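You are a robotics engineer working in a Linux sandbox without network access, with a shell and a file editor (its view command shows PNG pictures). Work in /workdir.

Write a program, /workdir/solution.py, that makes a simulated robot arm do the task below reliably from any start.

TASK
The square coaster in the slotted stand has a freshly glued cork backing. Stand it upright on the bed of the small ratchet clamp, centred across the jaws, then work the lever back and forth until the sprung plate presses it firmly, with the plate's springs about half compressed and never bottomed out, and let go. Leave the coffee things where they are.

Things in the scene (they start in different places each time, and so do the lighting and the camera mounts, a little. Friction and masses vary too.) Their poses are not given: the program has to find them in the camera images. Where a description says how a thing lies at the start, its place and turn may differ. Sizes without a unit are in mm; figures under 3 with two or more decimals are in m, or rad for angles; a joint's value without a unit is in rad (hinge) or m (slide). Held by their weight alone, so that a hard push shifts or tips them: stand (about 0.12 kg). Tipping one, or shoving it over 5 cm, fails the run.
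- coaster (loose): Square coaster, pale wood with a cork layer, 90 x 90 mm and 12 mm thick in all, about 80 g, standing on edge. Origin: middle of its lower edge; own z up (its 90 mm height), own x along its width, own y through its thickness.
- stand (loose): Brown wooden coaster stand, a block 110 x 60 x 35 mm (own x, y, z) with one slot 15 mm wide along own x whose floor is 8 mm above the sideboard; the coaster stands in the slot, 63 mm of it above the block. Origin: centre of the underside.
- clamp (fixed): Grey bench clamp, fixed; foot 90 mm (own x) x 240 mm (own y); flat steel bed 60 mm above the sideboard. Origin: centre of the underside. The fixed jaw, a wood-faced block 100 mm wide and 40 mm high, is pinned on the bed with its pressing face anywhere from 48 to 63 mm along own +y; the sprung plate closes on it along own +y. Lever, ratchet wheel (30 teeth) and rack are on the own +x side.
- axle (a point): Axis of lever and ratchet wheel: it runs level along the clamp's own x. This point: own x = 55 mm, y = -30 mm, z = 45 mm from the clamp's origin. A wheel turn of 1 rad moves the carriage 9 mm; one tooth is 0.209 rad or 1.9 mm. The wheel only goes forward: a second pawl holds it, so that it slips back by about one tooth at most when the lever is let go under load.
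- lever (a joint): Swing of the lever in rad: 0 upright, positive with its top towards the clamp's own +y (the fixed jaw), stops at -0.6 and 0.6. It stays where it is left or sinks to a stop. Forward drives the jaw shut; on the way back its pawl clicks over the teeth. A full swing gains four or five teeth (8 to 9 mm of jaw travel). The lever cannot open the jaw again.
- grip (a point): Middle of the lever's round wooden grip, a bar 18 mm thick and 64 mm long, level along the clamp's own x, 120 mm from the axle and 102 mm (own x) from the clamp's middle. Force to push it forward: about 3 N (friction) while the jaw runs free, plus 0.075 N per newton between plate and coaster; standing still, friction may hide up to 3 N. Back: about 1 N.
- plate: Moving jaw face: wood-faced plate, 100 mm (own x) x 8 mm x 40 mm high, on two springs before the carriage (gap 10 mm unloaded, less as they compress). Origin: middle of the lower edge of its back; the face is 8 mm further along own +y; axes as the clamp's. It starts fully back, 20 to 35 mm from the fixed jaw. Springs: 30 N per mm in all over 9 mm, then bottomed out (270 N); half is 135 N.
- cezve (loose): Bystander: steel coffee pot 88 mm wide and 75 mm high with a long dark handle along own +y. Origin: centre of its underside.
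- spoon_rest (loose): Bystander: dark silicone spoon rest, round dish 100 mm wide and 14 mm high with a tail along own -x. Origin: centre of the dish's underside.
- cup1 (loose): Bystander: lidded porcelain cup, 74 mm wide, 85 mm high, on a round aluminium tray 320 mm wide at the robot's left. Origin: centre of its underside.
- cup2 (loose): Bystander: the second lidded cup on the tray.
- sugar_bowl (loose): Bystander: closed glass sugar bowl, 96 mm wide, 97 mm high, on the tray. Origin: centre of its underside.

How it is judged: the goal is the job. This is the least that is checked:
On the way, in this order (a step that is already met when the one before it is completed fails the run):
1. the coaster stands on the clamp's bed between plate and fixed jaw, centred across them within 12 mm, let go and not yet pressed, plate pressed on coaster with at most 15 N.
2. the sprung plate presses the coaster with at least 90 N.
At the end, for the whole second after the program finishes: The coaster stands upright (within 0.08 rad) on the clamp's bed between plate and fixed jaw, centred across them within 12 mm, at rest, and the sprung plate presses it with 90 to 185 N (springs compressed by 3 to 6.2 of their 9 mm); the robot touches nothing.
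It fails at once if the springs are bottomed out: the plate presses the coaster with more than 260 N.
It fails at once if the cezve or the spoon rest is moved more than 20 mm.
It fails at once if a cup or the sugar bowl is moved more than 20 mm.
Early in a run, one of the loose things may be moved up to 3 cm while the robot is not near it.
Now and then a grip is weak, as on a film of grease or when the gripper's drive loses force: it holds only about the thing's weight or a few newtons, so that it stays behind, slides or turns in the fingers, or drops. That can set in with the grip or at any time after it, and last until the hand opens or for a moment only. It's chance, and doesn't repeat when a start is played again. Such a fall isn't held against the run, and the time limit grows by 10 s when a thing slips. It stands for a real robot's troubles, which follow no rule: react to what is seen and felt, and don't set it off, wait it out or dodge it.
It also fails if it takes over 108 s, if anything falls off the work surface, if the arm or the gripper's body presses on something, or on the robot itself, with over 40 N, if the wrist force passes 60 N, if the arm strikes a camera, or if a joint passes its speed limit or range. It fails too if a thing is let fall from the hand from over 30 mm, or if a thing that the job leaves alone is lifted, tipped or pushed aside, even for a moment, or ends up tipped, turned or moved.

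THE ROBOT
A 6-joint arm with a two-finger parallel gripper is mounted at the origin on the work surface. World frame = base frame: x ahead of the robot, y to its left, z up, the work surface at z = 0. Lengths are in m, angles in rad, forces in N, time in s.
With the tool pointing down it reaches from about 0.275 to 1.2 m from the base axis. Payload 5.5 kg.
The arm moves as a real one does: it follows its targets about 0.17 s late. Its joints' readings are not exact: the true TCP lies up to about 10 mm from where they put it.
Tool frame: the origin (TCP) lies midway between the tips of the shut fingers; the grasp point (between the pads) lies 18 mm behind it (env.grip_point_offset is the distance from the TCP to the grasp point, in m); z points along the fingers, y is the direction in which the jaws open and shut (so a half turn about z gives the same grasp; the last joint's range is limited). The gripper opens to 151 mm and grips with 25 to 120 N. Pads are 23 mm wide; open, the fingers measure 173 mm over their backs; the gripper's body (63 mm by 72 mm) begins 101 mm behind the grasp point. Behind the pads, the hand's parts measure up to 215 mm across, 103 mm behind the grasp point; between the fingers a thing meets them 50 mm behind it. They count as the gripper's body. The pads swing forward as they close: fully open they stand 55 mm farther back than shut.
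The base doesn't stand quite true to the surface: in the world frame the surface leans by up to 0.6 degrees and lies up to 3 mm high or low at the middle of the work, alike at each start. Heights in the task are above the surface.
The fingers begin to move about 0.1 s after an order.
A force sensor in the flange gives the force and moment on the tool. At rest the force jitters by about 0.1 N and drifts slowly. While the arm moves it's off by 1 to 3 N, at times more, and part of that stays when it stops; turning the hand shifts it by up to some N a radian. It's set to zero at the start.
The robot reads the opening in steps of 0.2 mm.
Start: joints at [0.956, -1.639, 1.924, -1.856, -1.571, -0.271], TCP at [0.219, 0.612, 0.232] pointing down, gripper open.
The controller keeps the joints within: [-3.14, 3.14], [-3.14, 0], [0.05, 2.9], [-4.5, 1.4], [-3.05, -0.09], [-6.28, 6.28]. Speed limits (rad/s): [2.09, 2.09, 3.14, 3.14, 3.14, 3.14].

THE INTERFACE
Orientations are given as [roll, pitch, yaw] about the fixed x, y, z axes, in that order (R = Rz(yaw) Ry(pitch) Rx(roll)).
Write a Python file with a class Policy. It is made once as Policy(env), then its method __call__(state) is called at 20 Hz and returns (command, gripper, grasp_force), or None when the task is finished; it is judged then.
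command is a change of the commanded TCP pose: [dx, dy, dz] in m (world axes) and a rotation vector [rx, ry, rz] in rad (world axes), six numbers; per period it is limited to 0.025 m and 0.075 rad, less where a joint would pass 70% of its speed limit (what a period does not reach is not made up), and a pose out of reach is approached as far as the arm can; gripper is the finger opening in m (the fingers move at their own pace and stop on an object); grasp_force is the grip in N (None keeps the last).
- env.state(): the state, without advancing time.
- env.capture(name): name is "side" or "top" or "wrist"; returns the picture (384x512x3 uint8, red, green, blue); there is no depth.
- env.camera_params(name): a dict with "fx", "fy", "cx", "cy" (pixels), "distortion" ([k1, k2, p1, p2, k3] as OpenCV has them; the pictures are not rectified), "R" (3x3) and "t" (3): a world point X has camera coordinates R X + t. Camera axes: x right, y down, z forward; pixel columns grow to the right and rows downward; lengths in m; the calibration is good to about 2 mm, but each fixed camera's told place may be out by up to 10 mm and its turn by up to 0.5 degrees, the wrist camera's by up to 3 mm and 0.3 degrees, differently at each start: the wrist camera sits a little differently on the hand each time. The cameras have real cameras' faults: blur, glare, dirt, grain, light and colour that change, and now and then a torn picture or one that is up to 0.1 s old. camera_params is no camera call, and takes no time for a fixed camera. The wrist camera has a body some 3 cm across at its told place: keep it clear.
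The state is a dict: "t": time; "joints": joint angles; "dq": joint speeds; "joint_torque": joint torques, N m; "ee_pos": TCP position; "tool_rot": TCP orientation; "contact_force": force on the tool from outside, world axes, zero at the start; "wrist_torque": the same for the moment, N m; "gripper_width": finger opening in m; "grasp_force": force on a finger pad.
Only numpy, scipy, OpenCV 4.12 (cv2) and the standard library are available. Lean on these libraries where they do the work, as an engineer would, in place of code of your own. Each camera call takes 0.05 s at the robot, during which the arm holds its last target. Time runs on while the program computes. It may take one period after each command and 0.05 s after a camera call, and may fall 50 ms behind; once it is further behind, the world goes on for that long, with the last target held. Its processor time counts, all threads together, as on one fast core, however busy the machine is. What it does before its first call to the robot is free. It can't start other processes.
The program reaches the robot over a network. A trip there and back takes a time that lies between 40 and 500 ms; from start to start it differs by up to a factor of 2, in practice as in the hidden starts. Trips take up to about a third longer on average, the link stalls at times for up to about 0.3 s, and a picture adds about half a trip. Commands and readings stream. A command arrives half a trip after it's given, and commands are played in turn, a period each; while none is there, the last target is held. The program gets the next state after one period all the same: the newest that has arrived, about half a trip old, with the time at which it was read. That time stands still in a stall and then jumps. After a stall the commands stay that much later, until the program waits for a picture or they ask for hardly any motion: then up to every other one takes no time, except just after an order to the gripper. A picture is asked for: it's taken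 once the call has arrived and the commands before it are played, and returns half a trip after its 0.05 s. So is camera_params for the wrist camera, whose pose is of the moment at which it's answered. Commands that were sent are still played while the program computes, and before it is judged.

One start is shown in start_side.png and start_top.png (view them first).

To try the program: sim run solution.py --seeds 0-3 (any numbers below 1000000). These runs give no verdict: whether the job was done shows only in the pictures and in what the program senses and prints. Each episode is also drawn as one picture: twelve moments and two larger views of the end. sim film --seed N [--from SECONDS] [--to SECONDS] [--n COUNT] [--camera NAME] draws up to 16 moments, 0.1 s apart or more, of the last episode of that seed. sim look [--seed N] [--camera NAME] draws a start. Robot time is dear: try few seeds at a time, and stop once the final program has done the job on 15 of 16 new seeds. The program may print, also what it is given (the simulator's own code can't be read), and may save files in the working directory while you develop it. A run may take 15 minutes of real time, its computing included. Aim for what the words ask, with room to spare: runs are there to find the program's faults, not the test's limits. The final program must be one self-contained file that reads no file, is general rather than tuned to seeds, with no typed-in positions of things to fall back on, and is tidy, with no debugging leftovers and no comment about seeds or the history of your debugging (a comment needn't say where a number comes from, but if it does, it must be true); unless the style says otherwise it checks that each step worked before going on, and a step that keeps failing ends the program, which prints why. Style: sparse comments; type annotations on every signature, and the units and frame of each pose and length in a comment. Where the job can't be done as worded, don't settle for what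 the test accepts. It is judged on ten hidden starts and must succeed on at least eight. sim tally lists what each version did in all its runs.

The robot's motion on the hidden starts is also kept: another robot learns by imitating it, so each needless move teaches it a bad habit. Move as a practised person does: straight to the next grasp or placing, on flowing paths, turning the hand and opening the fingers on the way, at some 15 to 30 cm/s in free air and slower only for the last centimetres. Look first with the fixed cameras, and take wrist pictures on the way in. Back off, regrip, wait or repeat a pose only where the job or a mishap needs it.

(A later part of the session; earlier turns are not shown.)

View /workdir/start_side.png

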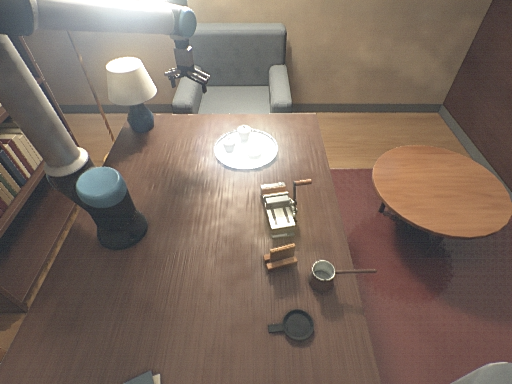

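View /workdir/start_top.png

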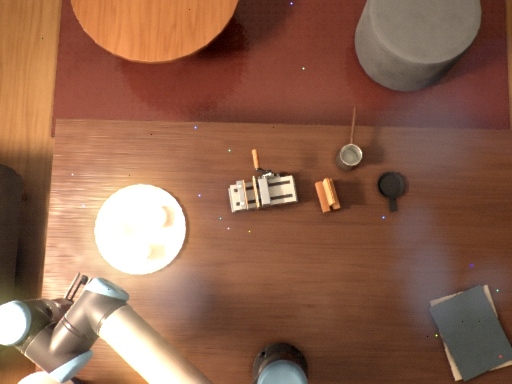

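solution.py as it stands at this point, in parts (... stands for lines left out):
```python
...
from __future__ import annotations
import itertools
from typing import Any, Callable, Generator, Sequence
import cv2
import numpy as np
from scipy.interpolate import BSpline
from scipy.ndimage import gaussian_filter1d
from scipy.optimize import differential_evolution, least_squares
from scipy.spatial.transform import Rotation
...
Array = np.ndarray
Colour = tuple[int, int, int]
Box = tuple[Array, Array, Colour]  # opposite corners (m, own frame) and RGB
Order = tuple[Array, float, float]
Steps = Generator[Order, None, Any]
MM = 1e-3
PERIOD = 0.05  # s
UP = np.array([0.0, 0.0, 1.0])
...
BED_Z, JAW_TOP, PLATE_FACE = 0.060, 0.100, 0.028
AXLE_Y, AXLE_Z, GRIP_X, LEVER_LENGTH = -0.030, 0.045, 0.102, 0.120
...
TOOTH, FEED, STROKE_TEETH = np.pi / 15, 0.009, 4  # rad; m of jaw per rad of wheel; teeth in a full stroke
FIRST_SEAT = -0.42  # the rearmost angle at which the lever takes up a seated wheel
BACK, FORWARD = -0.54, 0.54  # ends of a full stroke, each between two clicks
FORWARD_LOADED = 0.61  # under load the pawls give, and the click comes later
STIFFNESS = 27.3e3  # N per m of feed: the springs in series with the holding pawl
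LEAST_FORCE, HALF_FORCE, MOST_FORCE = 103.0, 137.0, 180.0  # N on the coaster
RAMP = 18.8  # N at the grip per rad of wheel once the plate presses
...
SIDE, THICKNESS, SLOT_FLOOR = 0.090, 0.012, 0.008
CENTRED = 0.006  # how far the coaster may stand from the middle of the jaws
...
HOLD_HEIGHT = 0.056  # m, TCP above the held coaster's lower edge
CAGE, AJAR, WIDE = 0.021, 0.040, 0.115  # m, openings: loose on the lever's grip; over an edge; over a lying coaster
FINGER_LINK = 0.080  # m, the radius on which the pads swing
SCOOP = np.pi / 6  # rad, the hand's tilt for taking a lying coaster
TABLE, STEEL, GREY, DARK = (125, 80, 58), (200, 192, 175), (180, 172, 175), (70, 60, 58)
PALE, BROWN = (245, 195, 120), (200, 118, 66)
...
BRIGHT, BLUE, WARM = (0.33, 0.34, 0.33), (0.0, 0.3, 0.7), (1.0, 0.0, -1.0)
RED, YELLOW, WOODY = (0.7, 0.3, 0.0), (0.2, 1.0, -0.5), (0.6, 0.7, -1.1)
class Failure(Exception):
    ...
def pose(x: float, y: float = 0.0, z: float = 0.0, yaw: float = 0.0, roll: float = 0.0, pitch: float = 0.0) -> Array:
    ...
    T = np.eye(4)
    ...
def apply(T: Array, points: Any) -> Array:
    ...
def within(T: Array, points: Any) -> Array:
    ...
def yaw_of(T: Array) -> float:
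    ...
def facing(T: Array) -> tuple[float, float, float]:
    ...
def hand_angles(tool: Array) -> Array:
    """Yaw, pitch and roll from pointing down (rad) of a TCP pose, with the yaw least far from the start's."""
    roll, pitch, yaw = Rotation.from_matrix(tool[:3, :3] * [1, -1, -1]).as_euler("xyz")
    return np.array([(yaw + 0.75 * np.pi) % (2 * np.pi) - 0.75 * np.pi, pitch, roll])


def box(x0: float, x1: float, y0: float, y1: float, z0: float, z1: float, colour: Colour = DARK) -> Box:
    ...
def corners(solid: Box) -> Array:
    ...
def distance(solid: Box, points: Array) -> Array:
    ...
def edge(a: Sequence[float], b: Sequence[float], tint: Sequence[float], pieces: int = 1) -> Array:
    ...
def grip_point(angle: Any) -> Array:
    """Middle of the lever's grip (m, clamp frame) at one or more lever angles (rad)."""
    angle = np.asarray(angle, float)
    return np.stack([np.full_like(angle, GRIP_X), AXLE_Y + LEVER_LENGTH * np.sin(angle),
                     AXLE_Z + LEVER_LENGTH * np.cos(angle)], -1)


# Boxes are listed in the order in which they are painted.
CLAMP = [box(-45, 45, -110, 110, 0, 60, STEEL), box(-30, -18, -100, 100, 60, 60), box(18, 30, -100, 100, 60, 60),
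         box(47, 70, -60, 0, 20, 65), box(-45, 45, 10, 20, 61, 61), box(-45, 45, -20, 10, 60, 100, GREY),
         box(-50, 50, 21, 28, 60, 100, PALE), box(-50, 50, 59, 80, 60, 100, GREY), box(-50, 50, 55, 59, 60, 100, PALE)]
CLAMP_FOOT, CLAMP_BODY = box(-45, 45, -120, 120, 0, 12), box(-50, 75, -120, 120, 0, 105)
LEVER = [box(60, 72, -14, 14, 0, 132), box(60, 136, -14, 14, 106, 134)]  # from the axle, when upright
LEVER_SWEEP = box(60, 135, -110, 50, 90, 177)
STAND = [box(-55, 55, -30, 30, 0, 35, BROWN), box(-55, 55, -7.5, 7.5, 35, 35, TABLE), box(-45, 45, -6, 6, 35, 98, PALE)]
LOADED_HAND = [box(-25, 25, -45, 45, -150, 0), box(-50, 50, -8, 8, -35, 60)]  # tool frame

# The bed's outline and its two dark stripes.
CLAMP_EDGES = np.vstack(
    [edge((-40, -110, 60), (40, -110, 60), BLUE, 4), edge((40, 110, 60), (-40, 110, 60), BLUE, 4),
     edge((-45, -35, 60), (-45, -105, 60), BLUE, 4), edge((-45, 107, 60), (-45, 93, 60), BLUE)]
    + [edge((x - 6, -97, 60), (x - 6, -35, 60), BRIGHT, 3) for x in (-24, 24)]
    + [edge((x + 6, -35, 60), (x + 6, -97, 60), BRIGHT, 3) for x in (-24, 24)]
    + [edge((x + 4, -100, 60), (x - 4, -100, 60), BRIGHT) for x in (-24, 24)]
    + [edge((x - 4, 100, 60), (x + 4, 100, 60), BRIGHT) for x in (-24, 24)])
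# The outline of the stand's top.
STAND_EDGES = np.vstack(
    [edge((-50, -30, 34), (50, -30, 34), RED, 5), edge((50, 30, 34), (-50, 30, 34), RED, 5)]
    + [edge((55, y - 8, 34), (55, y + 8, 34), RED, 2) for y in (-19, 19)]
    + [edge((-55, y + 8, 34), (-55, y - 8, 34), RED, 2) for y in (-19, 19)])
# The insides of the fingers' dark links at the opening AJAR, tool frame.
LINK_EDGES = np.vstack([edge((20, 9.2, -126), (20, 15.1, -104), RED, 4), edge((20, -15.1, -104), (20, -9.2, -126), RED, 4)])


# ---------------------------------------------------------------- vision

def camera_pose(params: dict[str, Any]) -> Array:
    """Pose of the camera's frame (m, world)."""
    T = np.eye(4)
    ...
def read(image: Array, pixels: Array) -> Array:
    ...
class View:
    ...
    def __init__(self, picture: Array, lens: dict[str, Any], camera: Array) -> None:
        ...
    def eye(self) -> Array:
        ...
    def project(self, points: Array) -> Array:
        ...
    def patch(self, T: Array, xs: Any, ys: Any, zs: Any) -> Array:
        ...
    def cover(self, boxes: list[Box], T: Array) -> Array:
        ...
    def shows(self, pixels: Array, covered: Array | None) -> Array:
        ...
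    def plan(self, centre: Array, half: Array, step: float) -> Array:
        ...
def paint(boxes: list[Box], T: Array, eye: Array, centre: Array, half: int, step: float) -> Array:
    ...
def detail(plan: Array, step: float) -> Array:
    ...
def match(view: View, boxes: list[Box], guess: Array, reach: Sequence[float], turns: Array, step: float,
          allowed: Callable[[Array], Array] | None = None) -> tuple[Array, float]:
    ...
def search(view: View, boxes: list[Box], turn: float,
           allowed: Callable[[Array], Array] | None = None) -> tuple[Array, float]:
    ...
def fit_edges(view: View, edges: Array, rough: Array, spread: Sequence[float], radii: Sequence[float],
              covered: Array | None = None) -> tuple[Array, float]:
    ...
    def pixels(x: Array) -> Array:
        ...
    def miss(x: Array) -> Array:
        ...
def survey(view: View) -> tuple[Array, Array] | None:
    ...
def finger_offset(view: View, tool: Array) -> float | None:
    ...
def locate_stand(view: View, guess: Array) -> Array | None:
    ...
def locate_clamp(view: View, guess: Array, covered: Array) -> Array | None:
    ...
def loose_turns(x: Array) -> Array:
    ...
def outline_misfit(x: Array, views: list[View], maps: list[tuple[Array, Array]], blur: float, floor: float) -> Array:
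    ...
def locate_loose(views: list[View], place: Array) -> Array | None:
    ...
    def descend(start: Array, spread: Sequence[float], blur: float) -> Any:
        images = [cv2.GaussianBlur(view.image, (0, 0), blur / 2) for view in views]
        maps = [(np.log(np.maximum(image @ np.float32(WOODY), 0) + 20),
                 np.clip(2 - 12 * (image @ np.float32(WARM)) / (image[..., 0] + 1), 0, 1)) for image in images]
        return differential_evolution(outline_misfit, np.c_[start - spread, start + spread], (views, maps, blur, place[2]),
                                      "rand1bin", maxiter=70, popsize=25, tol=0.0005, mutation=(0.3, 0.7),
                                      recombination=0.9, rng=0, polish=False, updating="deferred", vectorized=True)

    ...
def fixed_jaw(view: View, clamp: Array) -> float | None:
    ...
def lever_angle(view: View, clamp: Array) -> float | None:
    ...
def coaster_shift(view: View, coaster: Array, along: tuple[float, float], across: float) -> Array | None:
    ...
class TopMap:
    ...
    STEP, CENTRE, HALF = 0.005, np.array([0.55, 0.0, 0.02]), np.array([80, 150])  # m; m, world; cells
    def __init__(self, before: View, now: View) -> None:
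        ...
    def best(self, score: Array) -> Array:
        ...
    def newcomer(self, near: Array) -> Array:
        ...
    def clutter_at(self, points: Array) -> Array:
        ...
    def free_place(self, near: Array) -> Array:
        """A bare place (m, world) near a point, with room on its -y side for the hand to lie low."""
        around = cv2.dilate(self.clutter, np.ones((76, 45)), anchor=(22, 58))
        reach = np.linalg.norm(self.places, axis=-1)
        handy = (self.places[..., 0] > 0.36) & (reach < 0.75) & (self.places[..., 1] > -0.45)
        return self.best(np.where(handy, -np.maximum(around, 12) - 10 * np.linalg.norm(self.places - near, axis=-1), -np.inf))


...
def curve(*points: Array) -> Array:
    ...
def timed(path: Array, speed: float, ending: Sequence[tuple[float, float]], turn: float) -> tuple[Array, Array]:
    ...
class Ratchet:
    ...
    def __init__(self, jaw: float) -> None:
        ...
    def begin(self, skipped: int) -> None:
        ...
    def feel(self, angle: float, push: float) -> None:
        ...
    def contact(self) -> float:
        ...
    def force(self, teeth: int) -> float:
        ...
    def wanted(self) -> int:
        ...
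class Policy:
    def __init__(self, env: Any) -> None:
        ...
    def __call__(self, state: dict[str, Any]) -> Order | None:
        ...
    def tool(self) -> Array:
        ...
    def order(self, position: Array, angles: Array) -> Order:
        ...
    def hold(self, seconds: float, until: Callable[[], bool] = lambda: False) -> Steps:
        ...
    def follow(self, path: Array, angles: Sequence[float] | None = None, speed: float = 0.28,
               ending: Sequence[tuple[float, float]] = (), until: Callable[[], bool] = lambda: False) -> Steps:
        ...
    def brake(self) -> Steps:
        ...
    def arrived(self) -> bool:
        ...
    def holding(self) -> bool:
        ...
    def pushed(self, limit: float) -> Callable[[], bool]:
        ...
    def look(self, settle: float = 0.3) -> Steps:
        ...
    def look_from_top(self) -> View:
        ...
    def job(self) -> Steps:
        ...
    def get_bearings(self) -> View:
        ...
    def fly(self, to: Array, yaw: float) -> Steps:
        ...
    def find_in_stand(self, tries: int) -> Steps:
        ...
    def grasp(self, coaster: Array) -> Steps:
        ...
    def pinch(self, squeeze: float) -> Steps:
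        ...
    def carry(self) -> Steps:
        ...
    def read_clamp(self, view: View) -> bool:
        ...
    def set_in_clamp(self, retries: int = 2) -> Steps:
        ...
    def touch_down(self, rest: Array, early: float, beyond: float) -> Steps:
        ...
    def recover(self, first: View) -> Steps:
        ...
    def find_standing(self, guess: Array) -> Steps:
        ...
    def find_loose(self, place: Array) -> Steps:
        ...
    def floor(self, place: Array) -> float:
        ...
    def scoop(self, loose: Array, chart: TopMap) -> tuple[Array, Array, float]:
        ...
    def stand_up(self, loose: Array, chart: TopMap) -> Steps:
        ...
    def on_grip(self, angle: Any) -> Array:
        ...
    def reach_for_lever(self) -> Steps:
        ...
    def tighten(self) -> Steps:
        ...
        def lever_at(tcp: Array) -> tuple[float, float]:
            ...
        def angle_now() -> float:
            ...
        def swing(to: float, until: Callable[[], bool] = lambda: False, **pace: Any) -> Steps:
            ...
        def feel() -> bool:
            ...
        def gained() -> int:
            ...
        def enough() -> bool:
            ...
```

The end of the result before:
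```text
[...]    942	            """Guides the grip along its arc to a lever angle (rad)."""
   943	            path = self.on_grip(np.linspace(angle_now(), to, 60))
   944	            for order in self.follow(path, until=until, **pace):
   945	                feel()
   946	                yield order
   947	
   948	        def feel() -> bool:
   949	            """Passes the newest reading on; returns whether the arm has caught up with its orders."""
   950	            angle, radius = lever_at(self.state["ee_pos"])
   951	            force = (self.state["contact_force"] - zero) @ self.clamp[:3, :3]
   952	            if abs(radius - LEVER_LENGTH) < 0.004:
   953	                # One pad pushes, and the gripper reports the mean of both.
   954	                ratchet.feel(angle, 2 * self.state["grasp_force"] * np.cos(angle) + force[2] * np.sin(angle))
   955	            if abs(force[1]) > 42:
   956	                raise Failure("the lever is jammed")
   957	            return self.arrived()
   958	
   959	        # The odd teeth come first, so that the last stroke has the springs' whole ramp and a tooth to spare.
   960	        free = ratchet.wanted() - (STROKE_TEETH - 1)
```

```bash
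cd /workdir && cat -n solution.py | sed -n '726,742p;958,1030p'
```

```text
   726	        return self.holding()
   727	
   728	    def carry(self) -> Steps:
   729	        """Lifts the coaster to above the clamp; returns whether it is still held."""
   730	        over = apply(self.clamp, [-0.01, -0.015, 0])
   731	        over[2] = self.stand[2, 3] + 0.245
   732	        corner = np.r_[self.position[:2], over[2]]
   733	        # The nearer the clamp, the sooner the coaster has to be up.
   734	        foot = within(self.clamp, self.position - HOLD_HEIGHT * UP)
   735	        room = min(distance(CLAMP_BODY, foot), distance(LEVER_SWEEP, foot)) - 0.04
   736	        share = np.clip(room / np.linalg.norm(over - corner), 0.1, 0.9)
   737	        path = curve(self.position, self.position + 0.02 * UP, self.position + 0.06 * UP, corner,
   738	                     corner + share * (over - corner), over)
   739	        yield from self.follow(path, facing(self.clamp), until=lambda: not self.holding())
   740	        return self.holding()
   741	
   742	    def read_clamp(self, view: View) -> bool:
   958	
   959	        # The odd teeth come first, so that the last stroke has the springs' whole ramp and a tooth to spare.
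   960	        free = ratchet.wanted() - (STROKE_TEETH - 1)
   961	        while ratchet.teeth < free:
   962	            count = (free - ratchet.teeth - 1) % STROKE_TEETH + 1
   963	            skipped = int(np.clip((angle_now() - BACK + 0.04) // TOOTH, 0, STROKE_TEETH - count))
   964	            if angle_now() > BACK + skipped * TOOTH + 0.04:
   965	                yield from swing(BACK + skipped * TOOTH, speed=0.2)
   966	            ratchet.begin(skipped)
   967	            yield from swing(FORWARD - (STROKE_TEETH - skipped - count) * TOOTH, speed=0.16)
   968	            ratchet.teeth += count
   969	
   970	        def gained() -> int:
   971	            """Teeth taken so far in a loaded stroke."""
   972	            return round((angle_now() - FORWARD_LOADED) / TOOTH) + STROKE_TEETH
   973	
   974	        def enough() -> bool:
   975	            """Whether the lever is just past the click of the wanted tooth."""
   976	            past = angle_now() - FORWARD_LOADED - (gained() - STROKE_TEETH) * TOOTH
   977	            return gained() > 0 and -0.012 < past < 0.03 and ratchet.teeth + gained() >= ratchet.wanted()
   978	
   979	        for _ in range(3):
   980	            yield from swing(BACK, speed=0.2)
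   981	            ratchet.begin(0)
   982	            yield from swing(FORWARD_LOADED, enough, speed=0.12, ending=[(0.11, 0.06)])
   983	            ratchet.teeth += gained()
   984	            yield from swing(FIRST_SEAT + gained() * TOOTH - 0.07, speed=0.08)
   985	            yield from self.hold(2.0, lambda: feel() and ratchet.returning)
   986	            if (zero - self.state["contact_force"]) @ self.clamp[:3, 1] > 3 and self.state["grasp_force"] > 1.5:
   987	                ratchet.teeth -= 1  # the springs still bear on the lever: the last tooth did not catch
   988	            force = ratchet.force(ratchet.teeth)
   989	            if force >= LEAST_FORCE:
   990	                return force
   991	        raise Failure(f"the plate presses with only about {force:.0f} N")
```

```bash
cd /workdir && python3 - <<'E'
s=open('solution.py').read()
def rep(a,b):
    global s
    assert s.count(a)==1,a
    s=s.replace(a,b)
rep('''LINK_EDGES = np.vstack([edge((20, 9.2, -126), (20, 15.1, -104), RED, 4), edge((20, -15.1, -104), (20, -9.2, -126), RED, 4)])''',
'''LINK_EDGES = np.vstack([edge((20, 9.2, -126), (20, 15.1, -104), RED, 4),
                        edge((20, -15.1, -104), (20, -9.2, -126), RED, 4)])''')
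rep('''        return differential_evolution(outline_misfit, np.c_[start - spread, start + spread], (views, maps, blur, place[2]),
                                      "rand1bin", maxiter=70, popsize=25, tol=0.0005, mutation=(0.3, 0.7),
                                      recombination=0.9, rng=0, polish=False, updating="deferred", vectorized=True)''',
'''        bounds = np.c_[start - spread, start + spread]
        return differential_evolution(outline_misfit, bounds, (views, maps, blur, place[2]), "rand1bin", maxiter=70,
                                      popsize=25, tol=0.0005, mutation=(0.3, 0.7), recombination=0.9, rng=0,
                                      polish=False, updating="deferred", vectorized=True)''')
rep('''        return self.best(np.where(handy, -np.maximum(around, 12) - 10 * np.linalg.norm(self.places - near, axis=-1), -np.inf))''',
'''        cost = np.maximum(around, 12) + 10 * np.linalg.norm(self.places - near, axis=-1)
        return self.best(np.where(handy, -cost, -np.inf))''')
rep('''# Boxes are listed in the order in which they are painted.''','''# Boxes, mm in each thing's own frame, in the order in which they are painted.''')
rep('''# The bed's outline and its two dark stripes.''','''# The bed's outline and its two dark stripes, mm, clamp frame.''')
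rep('''# The outline of the stand's top.''','''# The outline of the stand's top, mm, stand frame.''')
rep('''at the opening AJAR, tool frame.''','''at the opening AJAR, mm, tool frame.''')
rep('''-35, 60)]  # tool frame''','''-35, 60)]  # mm, tool frame''')
rep('''    """Yaw, pitch and roll from pointing down (rad) of a TCP pose, with the yaw least far from the start's."""''',
'''    """Yaw, pitch and roll from pointing down (rad) of a TCP pose, the yaw wrapped about the middle of its range."""''')
open('solution.py','w').write(s)
E
sed -i 's/, the yaw wrapped about the middle of its range\./, the yaw within half a turn of pi \/ 4./' solution.py
grep -n "pi / 4" solution.py; awk 'length>120{print FILENAME": "FNR": "length}' solution.py; python3 -m py_compile solution.py; : > dev/fault; md5sum solution.py; time sim run solution.py --seeds 100-103
```

```text
91:    """Yaw, pitch and roll from pointing down (rad) of a TCP pose, the yaw within half a turn of pi / 4."""
885:                        + 30 * abs(tool[2, 1]) + abs(hand_angles(tool)[0] - np.pi / 4))
e836c80e60680642c0b340a8b668f9a8  solution.py
seed 100: ran (26.97 s, 0.28 s of it while the program computed)
  peaks (forces smoothed over 0.04 s; joint_speed as a share of its limit): {'wrist_N': 19.76, 'joint_speed': 0.38}
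  printed:
    Done: the plate presses the coaster with about 145 N.
seed 101: ran (29.72 s, 0.25 s of it while the program computed)
  peaks (forces smoothed over 0.04 s; joint_speed as a share of its limit): {'wrist_N': 25.98, 'joint_speed': 0.39}
  printed:
    The coaster is not where it should be: looking for it.
    Done: the plate presses the coaster with about 114 N.
seed 102: ran (24.11 s, 0.25 s of it while the program computed)
  peaks (forces smoothed over 0.04 s; joint_speed as a share of its limit): {'wrist_N': 19.52, 'joint_speed': 0.39}
  printed:
    Done: the plate presses the coaster with about 151 N.
seed 103: ran (22.22 s, 0.27 s of it while the program computed)
  peaks (forces smoothed over 0.04 s; joint_speed as a share of its limit): {'wrist_N': 22.53, 'joint_speed': 0.3}
  printed:
    Done: the plate presses the coaster with about 137 N.
seed 100 drawn, picture: /workdir/pics/film_42_100.png
seed 101 drawn, picture: /workdir/pics/film_42_101.png
seed 102 drawn, picture: /workdir/pics/film_42_102.png
seed 103 drawn, picture: /workdir/pics/film_42_103.png
4 run

real	0m56.030s
user	0m0.034s
sys	0m0.022s
```

View /workdir/pics/film_42_101.png

View /workdir/pics/film_42_100.png

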